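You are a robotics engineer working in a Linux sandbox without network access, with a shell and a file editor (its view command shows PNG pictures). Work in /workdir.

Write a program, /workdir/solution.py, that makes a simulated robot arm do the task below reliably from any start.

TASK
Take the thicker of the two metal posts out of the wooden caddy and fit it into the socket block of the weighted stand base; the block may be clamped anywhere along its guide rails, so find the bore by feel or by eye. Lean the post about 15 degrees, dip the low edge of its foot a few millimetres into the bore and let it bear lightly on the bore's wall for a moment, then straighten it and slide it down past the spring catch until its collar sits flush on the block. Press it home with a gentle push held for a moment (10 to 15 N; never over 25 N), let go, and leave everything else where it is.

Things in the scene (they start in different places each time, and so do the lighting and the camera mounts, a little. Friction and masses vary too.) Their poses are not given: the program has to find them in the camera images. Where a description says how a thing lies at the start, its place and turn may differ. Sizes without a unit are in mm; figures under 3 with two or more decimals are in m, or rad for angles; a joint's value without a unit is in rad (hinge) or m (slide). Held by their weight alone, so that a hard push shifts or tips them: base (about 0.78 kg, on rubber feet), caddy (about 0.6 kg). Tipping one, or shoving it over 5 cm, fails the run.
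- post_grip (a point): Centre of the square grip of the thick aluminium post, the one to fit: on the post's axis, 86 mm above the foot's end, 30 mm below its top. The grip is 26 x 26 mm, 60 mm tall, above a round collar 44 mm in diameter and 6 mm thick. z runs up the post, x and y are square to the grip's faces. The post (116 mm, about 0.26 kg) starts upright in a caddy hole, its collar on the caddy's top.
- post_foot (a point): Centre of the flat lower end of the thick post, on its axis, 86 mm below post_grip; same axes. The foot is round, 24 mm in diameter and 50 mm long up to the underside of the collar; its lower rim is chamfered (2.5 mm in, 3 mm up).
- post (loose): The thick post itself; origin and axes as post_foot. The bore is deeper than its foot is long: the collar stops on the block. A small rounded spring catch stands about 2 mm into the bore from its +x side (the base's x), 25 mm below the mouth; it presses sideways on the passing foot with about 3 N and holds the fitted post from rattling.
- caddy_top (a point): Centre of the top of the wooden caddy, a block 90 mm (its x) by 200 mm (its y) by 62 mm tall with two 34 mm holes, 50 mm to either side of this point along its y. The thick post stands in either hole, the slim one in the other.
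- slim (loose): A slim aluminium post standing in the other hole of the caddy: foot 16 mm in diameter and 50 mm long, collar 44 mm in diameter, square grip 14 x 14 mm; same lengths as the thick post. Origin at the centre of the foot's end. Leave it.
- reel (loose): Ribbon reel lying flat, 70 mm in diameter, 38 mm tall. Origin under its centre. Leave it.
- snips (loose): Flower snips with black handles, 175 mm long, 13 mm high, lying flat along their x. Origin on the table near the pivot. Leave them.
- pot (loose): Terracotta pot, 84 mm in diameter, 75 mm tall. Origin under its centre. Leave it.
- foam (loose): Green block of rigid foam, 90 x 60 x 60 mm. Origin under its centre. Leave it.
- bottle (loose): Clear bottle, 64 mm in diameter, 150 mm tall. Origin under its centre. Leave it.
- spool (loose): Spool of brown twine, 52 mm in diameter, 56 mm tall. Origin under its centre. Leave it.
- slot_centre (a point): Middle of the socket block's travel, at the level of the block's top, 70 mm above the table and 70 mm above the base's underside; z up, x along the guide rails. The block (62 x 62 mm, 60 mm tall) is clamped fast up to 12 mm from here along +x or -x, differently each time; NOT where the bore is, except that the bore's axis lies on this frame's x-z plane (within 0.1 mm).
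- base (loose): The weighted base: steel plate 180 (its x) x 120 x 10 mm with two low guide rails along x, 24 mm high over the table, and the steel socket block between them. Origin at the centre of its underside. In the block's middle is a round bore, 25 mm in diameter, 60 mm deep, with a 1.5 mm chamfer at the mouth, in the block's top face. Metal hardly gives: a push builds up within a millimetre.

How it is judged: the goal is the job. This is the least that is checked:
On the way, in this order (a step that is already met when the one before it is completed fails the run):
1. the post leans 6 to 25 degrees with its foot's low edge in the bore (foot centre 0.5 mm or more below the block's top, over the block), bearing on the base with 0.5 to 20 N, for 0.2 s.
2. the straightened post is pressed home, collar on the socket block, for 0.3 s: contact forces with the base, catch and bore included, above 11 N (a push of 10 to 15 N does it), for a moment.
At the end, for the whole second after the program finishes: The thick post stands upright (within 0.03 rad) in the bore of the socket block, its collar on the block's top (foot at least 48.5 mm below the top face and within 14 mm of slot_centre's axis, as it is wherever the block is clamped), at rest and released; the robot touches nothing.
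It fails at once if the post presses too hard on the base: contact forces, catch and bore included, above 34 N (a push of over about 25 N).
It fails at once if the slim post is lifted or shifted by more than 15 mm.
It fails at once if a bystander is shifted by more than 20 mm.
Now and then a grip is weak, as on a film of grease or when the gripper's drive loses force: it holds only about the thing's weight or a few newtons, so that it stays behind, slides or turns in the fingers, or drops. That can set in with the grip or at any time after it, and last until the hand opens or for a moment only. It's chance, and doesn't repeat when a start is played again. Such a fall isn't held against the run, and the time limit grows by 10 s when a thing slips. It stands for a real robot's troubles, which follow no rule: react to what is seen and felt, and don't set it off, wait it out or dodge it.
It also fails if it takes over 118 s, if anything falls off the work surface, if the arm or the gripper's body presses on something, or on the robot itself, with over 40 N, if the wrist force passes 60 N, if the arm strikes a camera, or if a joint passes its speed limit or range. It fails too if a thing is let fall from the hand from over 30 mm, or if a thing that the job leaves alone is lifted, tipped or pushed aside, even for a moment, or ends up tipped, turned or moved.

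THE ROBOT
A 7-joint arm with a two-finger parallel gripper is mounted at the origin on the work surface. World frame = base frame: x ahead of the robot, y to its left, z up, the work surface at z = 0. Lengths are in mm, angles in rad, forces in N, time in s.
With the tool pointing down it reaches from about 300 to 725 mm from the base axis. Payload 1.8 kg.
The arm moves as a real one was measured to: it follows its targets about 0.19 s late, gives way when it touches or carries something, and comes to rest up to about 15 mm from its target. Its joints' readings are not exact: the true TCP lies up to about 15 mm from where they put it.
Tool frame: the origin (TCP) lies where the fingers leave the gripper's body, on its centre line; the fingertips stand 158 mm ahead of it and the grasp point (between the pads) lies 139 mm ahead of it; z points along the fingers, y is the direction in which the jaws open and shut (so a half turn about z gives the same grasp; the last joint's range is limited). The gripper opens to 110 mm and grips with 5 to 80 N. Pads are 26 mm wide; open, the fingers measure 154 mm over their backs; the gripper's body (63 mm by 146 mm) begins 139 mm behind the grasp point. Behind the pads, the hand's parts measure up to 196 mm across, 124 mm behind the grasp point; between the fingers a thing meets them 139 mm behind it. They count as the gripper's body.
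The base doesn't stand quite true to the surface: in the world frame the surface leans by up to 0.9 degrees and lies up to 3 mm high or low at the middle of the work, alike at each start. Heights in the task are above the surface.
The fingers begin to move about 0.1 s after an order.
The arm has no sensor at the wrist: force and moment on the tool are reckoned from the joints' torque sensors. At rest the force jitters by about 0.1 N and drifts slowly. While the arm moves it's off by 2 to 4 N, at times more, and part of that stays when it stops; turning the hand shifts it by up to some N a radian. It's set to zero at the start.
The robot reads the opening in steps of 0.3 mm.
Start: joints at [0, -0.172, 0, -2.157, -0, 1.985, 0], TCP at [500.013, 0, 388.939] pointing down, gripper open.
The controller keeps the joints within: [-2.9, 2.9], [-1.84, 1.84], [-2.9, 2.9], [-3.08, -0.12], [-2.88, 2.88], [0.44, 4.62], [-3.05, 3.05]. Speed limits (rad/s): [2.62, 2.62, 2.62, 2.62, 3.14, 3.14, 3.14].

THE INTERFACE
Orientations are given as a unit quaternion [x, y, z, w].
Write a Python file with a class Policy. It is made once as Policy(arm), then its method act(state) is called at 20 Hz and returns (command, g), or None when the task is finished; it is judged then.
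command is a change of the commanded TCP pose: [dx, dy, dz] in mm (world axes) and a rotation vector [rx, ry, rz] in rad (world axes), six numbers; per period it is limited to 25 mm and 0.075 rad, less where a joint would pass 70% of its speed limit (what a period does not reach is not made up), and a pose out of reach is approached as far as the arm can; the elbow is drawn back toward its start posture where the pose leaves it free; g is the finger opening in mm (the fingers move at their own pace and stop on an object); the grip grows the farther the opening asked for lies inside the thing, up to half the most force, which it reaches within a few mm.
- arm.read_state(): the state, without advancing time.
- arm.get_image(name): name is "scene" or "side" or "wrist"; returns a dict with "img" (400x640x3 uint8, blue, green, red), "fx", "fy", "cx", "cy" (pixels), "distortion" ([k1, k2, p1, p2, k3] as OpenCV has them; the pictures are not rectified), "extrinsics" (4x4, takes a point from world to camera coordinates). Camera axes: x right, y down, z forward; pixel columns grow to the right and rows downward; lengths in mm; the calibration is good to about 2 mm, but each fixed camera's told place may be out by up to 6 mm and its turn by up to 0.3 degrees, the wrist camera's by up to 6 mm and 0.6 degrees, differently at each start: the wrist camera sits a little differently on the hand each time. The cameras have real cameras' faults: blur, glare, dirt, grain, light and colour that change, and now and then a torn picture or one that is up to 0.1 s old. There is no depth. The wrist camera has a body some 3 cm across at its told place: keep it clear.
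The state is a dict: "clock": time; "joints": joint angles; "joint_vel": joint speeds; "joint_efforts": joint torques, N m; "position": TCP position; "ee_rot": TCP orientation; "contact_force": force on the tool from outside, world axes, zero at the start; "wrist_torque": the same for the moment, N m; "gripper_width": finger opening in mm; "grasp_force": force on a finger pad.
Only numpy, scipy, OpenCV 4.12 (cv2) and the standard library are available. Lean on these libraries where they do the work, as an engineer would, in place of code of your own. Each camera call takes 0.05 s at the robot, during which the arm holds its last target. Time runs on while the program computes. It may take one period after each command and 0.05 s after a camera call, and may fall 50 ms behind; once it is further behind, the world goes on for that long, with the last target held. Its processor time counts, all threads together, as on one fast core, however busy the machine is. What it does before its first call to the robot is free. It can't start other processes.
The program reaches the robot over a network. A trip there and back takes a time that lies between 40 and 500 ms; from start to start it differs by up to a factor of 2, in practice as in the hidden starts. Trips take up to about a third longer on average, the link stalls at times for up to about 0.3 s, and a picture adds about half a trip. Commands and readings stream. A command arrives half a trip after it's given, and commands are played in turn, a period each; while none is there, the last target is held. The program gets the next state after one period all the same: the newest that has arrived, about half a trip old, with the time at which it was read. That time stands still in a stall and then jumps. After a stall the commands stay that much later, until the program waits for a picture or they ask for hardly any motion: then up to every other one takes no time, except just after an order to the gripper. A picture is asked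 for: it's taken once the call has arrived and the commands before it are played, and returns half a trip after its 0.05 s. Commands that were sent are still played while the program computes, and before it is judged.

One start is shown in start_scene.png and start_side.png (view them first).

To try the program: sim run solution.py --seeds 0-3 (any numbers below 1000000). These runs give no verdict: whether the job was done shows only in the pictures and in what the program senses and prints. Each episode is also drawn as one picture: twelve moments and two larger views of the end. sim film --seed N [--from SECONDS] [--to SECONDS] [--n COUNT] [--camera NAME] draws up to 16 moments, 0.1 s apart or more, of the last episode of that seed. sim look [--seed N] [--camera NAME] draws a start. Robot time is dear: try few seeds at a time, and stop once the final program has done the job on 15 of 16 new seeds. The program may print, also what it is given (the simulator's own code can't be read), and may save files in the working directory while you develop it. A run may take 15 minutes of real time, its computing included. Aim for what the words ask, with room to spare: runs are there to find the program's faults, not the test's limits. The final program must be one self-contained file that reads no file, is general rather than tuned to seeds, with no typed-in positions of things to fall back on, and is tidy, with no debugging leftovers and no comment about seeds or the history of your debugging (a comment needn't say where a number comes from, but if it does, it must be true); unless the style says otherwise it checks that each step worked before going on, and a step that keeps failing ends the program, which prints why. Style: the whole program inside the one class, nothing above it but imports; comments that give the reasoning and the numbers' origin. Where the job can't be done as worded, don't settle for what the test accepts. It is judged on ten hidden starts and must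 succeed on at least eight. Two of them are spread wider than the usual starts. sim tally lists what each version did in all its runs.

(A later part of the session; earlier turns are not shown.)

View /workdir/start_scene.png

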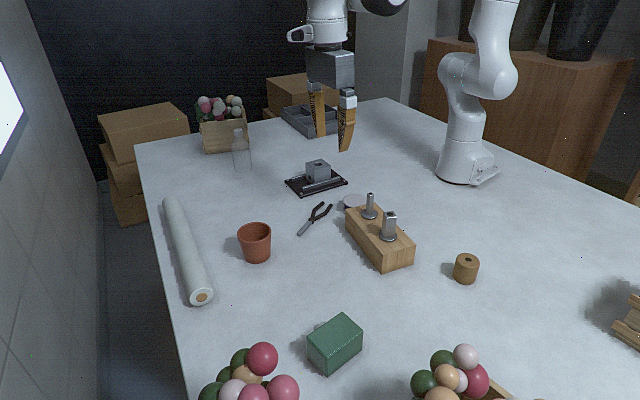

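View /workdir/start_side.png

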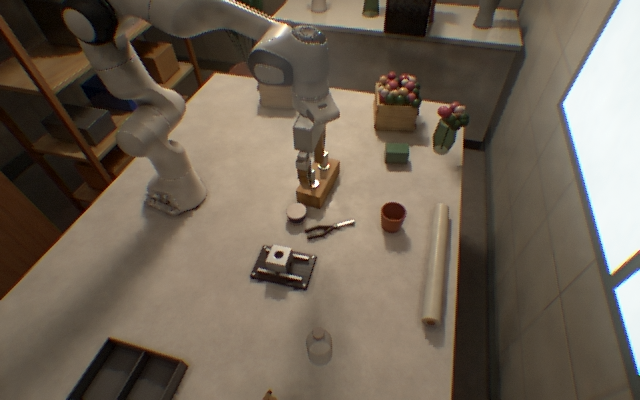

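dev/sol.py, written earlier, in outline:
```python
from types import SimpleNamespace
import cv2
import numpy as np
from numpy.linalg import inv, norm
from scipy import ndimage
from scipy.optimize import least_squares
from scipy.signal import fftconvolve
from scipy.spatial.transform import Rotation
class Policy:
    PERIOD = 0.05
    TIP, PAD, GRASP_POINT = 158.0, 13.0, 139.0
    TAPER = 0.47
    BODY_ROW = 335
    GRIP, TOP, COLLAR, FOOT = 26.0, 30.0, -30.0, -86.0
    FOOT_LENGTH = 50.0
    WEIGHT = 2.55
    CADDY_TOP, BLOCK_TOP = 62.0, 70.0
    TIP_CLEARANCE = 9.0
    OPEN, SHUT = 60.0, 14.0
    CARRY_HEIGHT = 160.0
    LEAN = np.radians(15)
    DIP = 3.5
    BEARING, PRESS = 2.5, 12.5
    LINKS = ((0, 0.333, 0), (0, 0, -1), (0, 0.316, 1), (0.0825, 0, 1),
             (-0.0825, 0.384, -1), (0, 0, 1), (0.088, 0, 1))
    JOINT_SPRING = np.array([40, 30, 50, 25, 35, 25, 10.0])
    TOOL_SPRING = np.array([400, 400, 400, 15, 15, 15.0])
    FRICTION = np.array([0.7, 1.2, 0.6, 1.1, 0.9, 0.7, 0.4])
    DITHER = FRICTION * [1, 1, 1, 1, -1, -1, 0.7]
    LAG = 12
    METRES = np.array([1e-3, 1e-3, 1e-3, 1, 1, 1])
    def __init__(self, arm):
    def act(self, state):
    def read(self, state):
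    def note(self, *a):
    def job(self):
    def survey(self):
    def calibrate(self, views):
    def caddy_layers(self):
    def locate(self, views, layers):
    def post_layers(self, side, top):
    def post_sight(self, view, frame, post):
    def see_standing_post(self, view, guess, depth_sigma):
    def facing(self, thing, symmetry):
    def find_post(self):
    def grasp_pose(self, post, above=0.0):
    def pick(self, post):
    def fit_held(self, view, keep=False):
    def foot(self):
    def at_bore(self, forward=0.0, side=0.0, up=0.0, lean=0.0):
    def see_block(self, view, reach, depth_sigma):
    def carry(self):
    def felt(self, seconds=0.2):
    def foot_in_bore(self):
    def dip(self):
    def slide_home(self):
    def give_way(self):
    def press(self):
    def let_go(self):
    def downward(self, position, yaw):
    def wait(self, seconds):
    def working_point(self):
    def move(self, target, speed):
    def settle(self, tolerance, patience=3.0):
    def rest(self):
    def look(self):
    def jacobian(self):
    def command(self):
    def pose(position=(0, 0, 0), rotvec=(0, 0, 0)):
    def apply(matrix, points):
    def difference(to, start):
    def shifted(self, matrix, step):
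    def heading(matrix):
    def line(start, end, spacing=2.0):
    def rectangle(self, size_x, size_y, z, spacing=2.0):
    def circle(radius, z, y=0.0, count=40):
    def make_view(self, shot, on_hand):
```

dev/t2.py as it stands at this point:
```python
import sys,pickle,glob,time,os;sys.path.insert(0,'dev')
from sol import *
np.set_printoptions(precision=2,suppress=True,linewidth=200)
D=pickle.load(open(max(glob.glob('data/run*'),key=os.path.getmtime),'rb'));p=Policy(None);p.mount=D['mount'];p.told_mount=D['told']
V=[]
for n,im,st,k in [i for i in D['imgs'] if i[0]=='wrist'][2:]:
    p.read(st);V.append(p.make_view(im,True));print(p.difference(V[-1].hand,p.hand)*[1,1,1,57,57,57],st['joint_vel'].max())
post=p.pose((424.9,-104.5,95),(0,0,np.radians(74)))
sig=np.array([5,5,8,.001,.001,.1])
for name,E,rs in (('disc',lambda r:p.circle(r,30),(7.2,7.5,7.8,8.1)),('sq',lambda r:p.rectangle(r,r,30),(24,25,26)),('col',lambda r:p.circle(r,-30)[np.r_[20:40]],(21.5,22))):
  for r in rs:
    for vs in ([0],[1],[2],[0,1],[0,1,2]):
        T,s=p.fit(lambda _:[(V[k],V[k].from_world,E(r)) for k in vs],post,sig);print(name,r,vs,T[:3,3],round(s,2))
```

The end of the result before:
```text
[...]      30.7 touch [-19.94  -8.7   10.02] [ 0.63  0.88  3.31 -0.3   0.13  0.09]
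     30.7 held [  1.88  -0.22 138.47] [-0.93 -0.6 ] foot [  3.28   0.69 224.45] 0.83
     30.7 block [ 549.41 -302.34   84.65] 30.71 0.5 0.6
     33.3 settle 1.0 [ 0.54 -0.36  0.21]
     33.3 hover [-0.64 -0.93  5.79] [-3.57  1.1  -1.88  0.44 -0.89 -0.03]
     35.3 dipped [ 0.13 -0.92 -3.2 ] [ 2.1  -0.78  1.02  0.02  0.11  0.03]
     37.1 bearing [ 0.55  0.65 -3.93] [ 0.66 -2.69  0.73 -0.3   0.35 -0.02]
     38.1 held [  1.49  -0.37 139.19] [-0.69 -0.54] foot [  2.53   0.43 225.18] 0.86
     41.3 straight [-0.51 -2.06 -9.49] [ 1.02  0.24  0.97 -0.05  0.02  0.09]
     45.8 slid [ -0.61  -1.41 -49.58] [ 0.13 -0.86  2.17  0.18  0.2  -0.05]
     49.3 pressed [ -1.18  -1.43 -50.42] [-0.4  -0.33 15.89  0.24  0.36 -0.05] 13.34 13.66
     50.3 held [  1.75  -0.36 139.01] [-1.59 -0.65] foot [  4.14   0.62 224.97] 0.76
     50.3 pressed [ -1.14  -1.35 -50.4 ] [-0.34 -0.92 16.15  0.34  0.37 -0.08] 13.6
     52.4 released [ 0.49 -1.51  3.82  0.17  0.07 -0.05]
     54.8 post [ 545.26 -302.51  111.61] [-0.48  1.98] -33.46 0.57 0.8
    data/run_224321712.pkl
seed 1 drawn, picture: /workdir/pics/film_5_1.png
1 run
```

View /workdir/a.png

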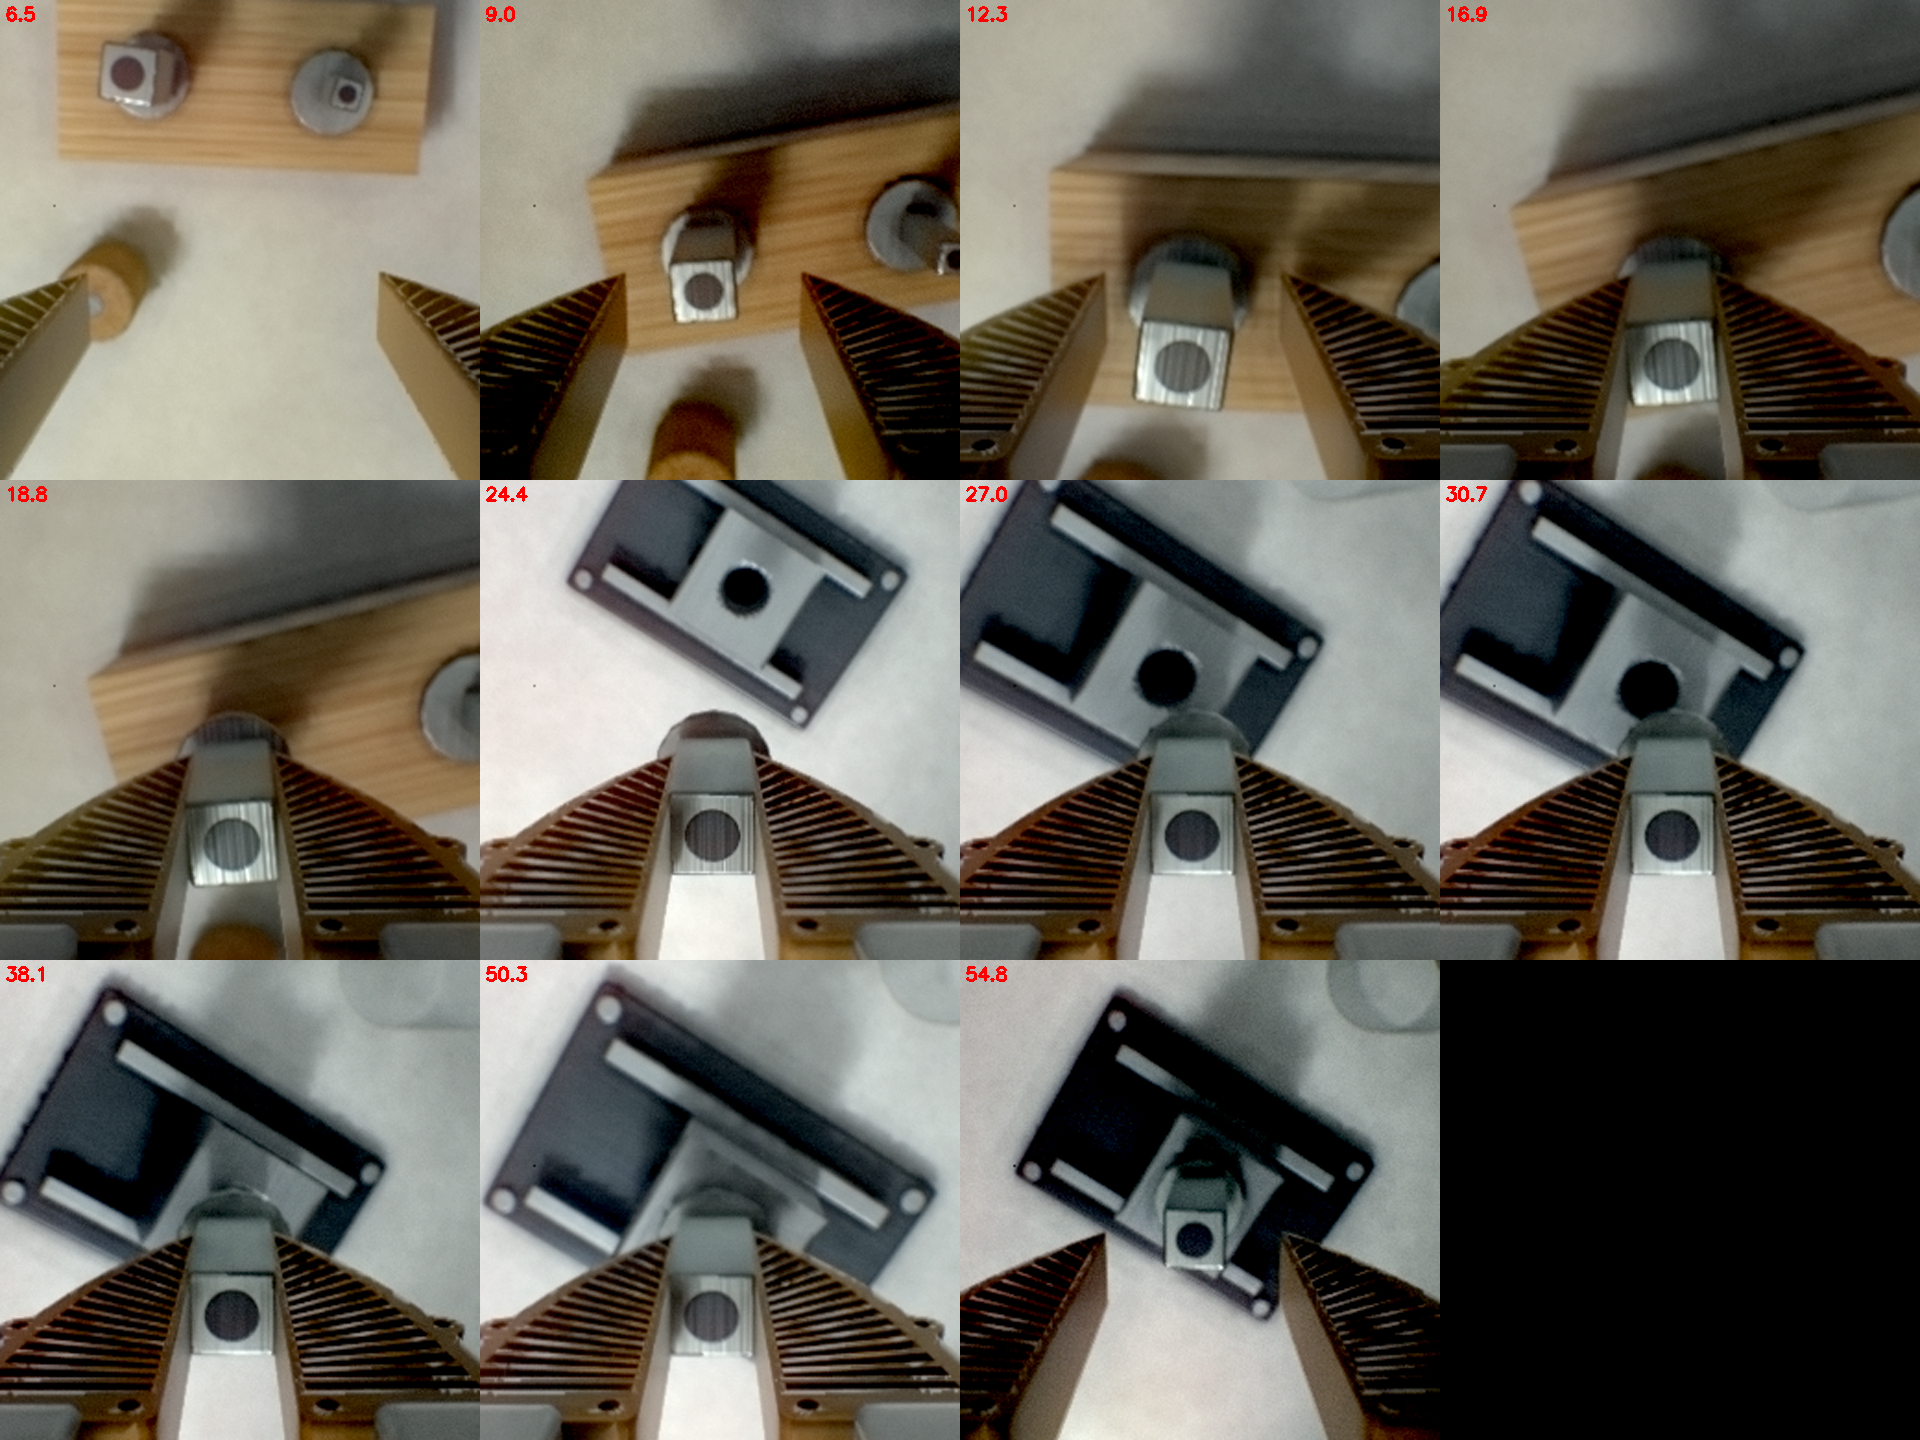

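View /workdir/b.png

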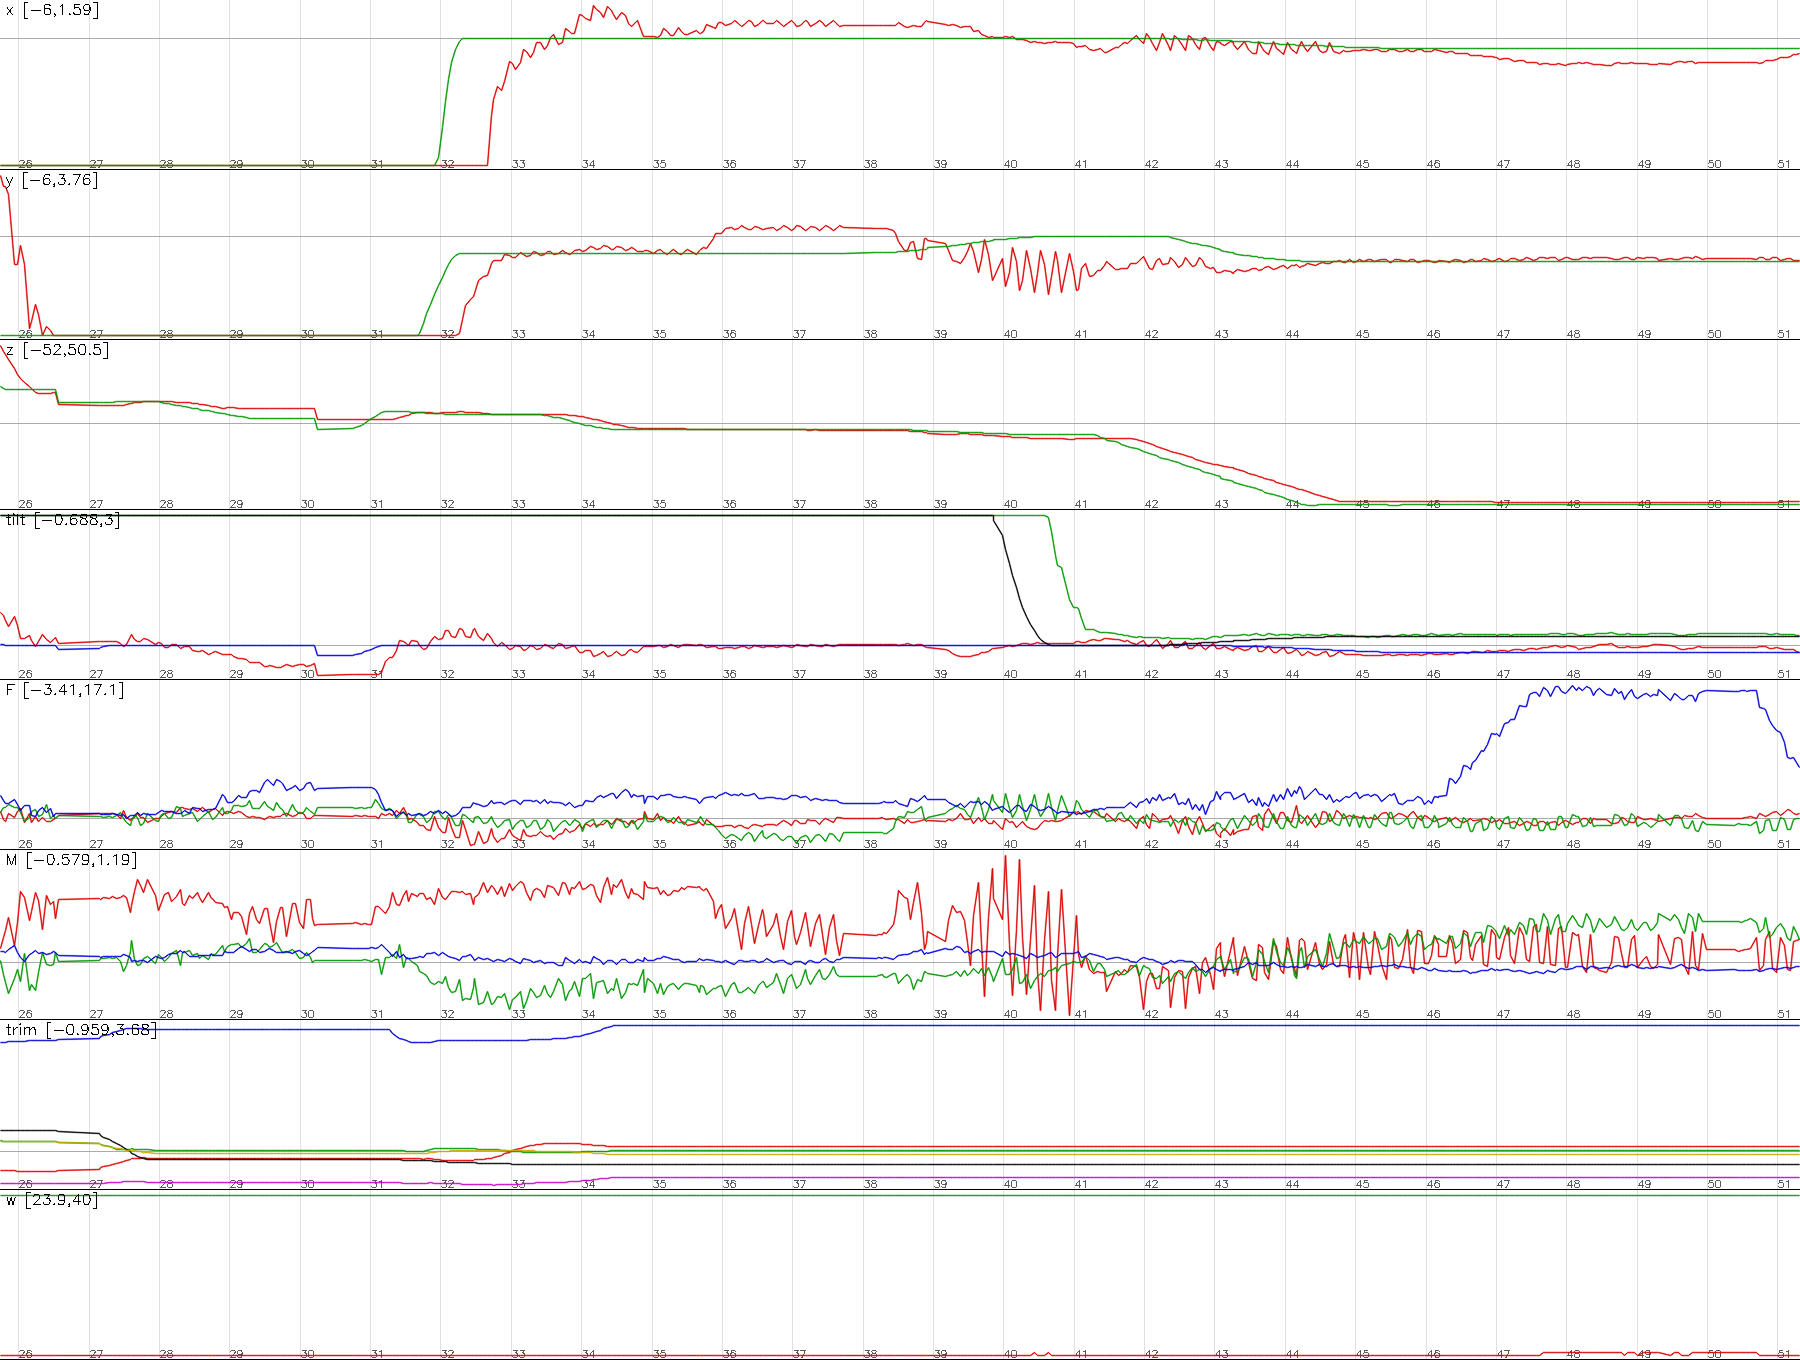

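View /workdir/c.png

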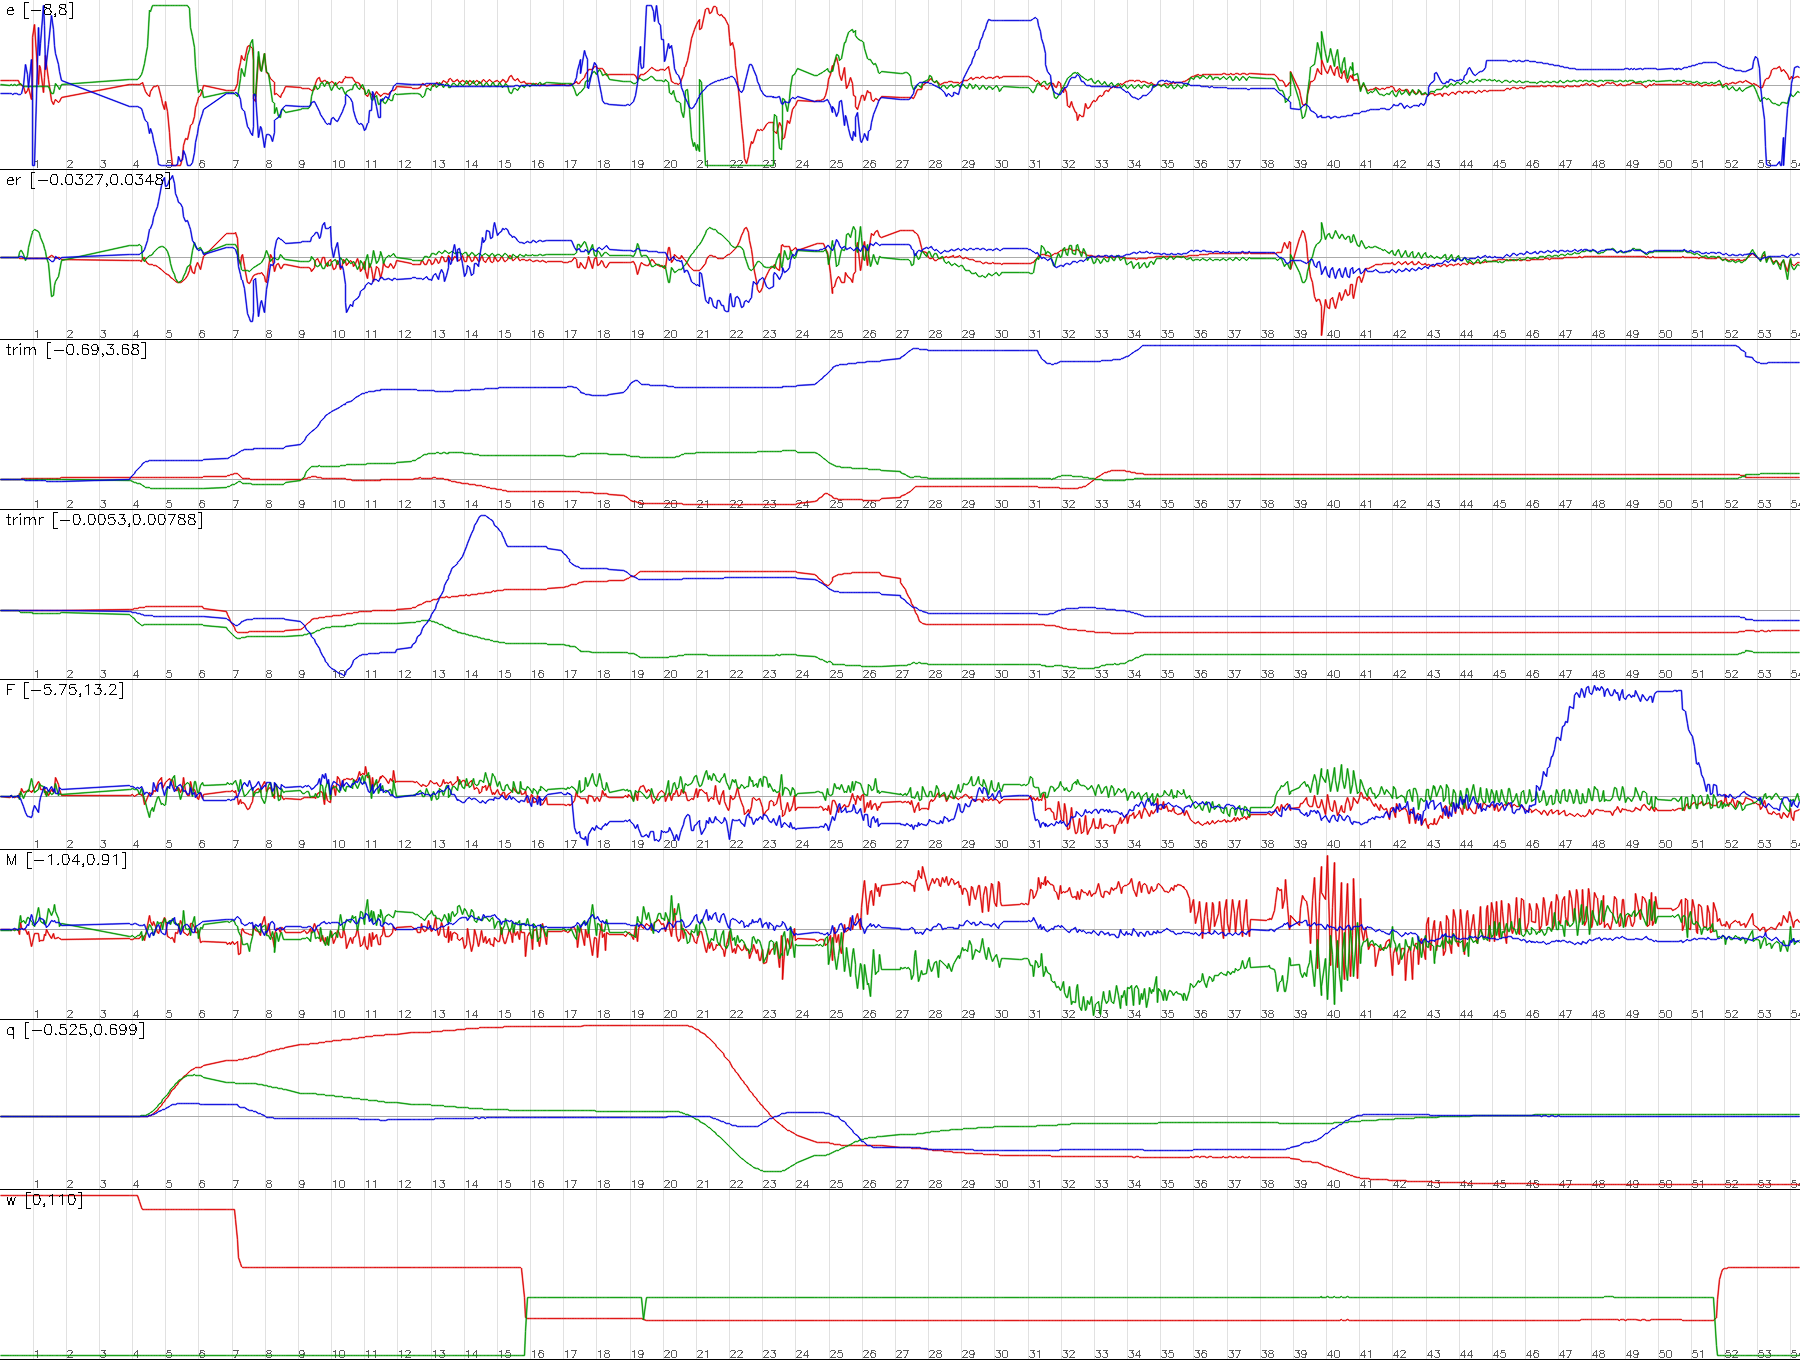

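```bash
cd /workdir; cat > dev/t5.py <<'E'
exec(open('dev/t2.py').read().split("post=p.pose")[0].replace("print(","str(("). replace(".max())",".max()))"))
I=[i for i in D['imgs'] if i[0]=='wrist'][2:];O=[]
for k in range(3):
    v=V[k];xs,ys=413+np.arange(-8,8,.5),372+np.arange(-8,8,.5);yaws=np.radians(np.arange(-15,35,3))
    S=p.match(v,p.post_layers(26,130)[1:2],xs,ys,yaws);print(np.degrees(p.heading(v.hand)),np.degrees(yaws),S.max((1,2)))
    X,Y=np.meshgrid(413+np.arange(-30,30,.1),372+np.arange(-30,30,.1));u=p.project(v,p.apply(v.from_world,np.dstack([X,Y,X*0+130]))).astype(np.float32)
    o=cv2.remap(I[k][1]['img'],u,None,cv2.INTER_CUBIC);O.append((o/o.max()*255).astype(np.uint8))
cv2.imwrite('a.png',np.hstack(O))
E
python3 dev/t5.py
```

View /workdir/a.png

```text
18.040263360682445 [-15. -12.  -9.  -6.  -3.   0.   3.   6.   9.  12.  15.  18.  21.  24.  27.  30.  33.] [0.18 0.17 0.19 0.22 0.24 0.3  0.33 0.37 0.39 0.4  0.33 0.27 0.25 0.23 0.22 0.18 0.18]
5.350119646524586 [-15. -12.  -9.  -6.  -3.   0.   3.   6.   9.  12.  15.  18.  21.  24.  27.  30.  33.] [0.2  0.18 0.2  0.21 0.26 0.31 0.32 0.37 0.42 0.41 0.35 0.34 0.3  0.25 0.2  0.15 0.14]
17.540801778792794 [-15. -12.  -9.  -6.  -3.   0.   3.   6.   9.  12.  15.  18.  21.  24.  27.  30.  33.] [0.15 0.13 0.15 0.18 0.21 0.25 0.29 0.35 0.4  0.39 0.33 0.3  0.28 0.22 0.18 0.15 0.14]
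```

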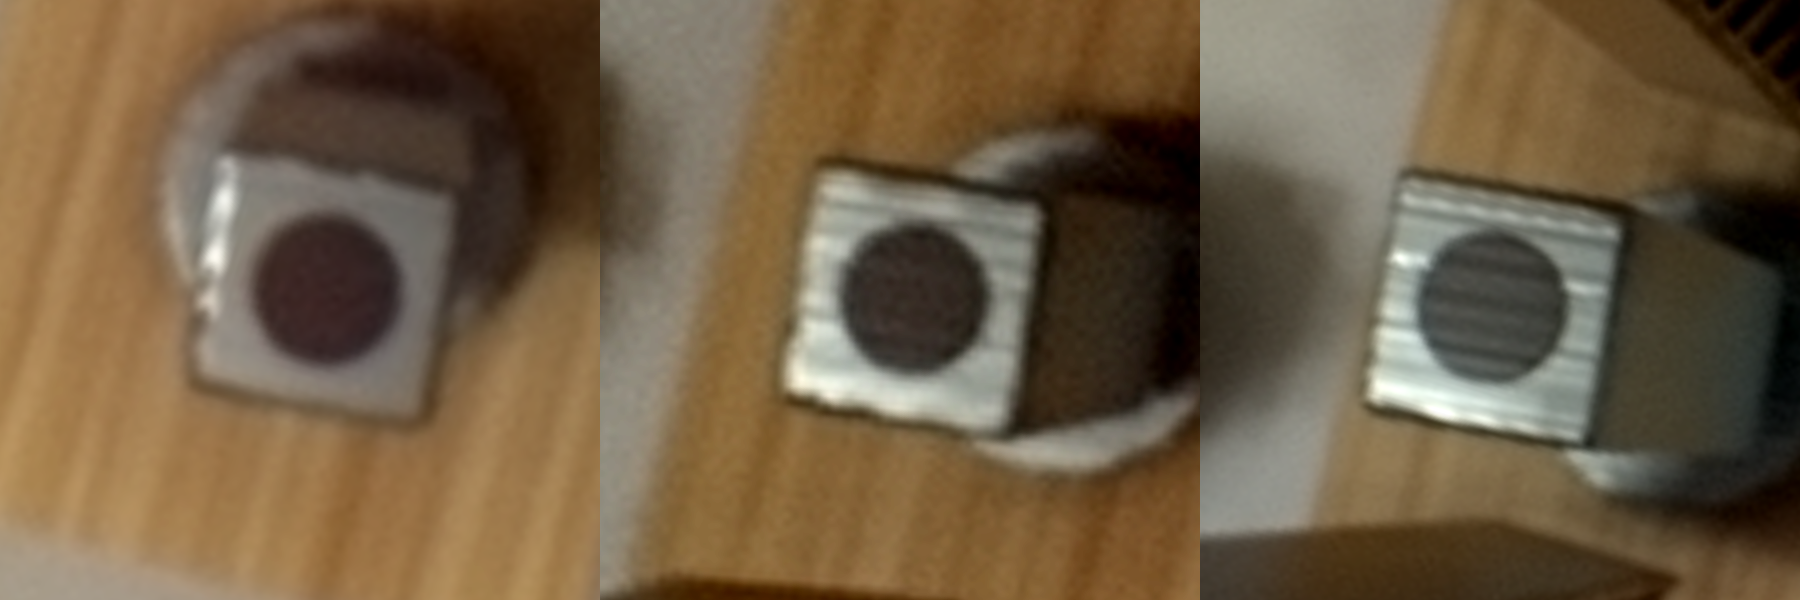

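```bash
cd /workdir; cat > dev/t6.py <<'E'
import sys,pickle,glob,time,os;sys.path.insert(0,'dev')
from sol import *
np.set_printoptions(precision=2,suppress=True,linewidth=200)
p=Policy(None)
xs, ys = np.arange(240, 780, 4.0), np.arange(-520, 520, 4.0);yaws = np.radians(np.arange(0, 180, 6));X,Y=np.meshgrid(xs,ys)
def loc(V,layers,tol):
    S=sum(ndimage.maximum_filter(p.match(v,[l],xs,ys,yaws),(1,t,t)) for v in V for l,t in zip(layers,tol))/len(V)/len(layers);S[:,(np.hypot(X,Y)<280)|(np.hypot(X,Y)>780)]=0;o=''
    for _ in range(2):
        k,j,i=np.unravel_index(S.argmax(),S.shape);o+='(%4d %4d %3d %.2f)'%(xs[i],ys[j],np.degrees(yaws[k]),S.max());S[:,np.hypot(X-xs[i],Y-ys[j])<80]=0
    return o
pl=p.rectangle(180,120,8)
rails=np.vstack([p.line((-70,s*y,24),(70,s*y,24)) for s in(1,-1) for y in (32,42)])
opts=[([('dark',pl)],[3]),([('dark',pl),('edge',pl)],[3,3]),([('dark',pl),('edge',pl),('edge',p.rectangle(61,61,70))],[3,3,5])]
for f in sorted(glob.glob('data/run*')):
    D=pickle.load(open(f,'rb'));p.mount=D['mount'];p.told_mount=D['told'];I=D['imgs'];p.read(I[1][2])
    V=[p.make_view(I[k][1],k==1) for k in(1,2,3)]
    print([loc(V,*o) for o in opts])
for s in range(10,34,2):
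    print(s,[loc([p.make_view(dict(I[2][1],img=cv2.imread(f'looks/{s}_scene.png')),False)],*o) for o in opts])
E
python3 dev/t6.py
```

```text
['( 572  264 150 0.48)( 416 -120  59 0.46)', '( 576  280 150 0.42)( 400 -120  66 0.37)', '( 576  276 150 0.42)( 400 -120  66 0.34)']
['( 552 -292  29 0.65)( 444  292 108 0.59)', '( 552 -292  29 0.55)( 448  292 108 0.45)', '( 552 -292  29 0.53)( 444  292 108 0.38)']
10 ['( 616  324 156 0.71)( 532 -276  84 0.54)', '( 616  324 156 0.62)( 532 -276  84 0.43)', '( 616  324 156 0.59)( 532 -276  84 0.36)']
12 ['( 472 -280 156 0.68)( 448  376   6 0.54)', '( 472 -280 156 0.59)( 452  376   0 0.41)', '( 472 -280 156 0.59)( 496  196  90 0.35)']
14 ['( 432 -276  24 0.70)( 668  208  96 0.54)', '( 432 -276  24 0.61)( 668  208  96 0.46)', '( 436 -276  24 0.56)( 672  208  96 0.40)']
16 ['( 548 -184 168 0.68)( 456  352 132 0.58)', '( 548 -184 168 0.60)( 456  352 132 0.45)', '( 548 -184 168 0.54)( 680  364  29 0.39)']
18 ['( 560 -256 150 0.70)( 560  160  84 0.62)', '( 560 -256 150 0.61)( 560  156  84 0.51)', '( 560 -256 150 0.61)( 564  192  84 0.42)']
20 ['( 464 -324   0 0.72)( 624  204 144 0.53)', '( 464 -324   0 0.62)( 624  208 144 0.39)', '( 464 -324   0 0.55)( 624  204 144 0.30)']
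22 ['( 608  -76  12 0.65)( 376  212 114 0.50)', '( 608  -72  12 0.62)( 380  212 114 0.40)', '( 608  -72  12 0.61)( 424  232 119 0.37)']
24 ['( 536  232  84 0.62)( 544  312  84 0.55)', '( 536  232  84 0.53)( 544  312  84 0.52)', '( 472  -80 174 0.50)( 540  236  84 0.48)']
26 ['( 544  244  12 0.73)( 504  -64  84 0.59)', '( 544  244  12 0.64)( 504  -64  84 0.47)', '( 544  244  12 0.60)( 508  -60  84 0.38)']
28 ['( 676  332 150 0.67)( 452 -288 132 0.56)', '( 676  332 150 0.58)( 456 -288 132 0.45)', '( 676  332 150 0.54)( 460 -284 132 0.35)']
30 ['( 488  212   6 0.68)( 324 -520  90 0.50)', '( 488  212   6 0.57)( 324 -520  90 0.41)', '( 488  212   6 0.54)( 644   -8  90 0.31)']
32 ['( 560  -40 168 0.64)( 584  200 114 0.58)', '( 560  -40 168 0.53)( 584  200 114 0.48)', '( 560  -40 168 0.57)( 588  200 114 0.41)']
```

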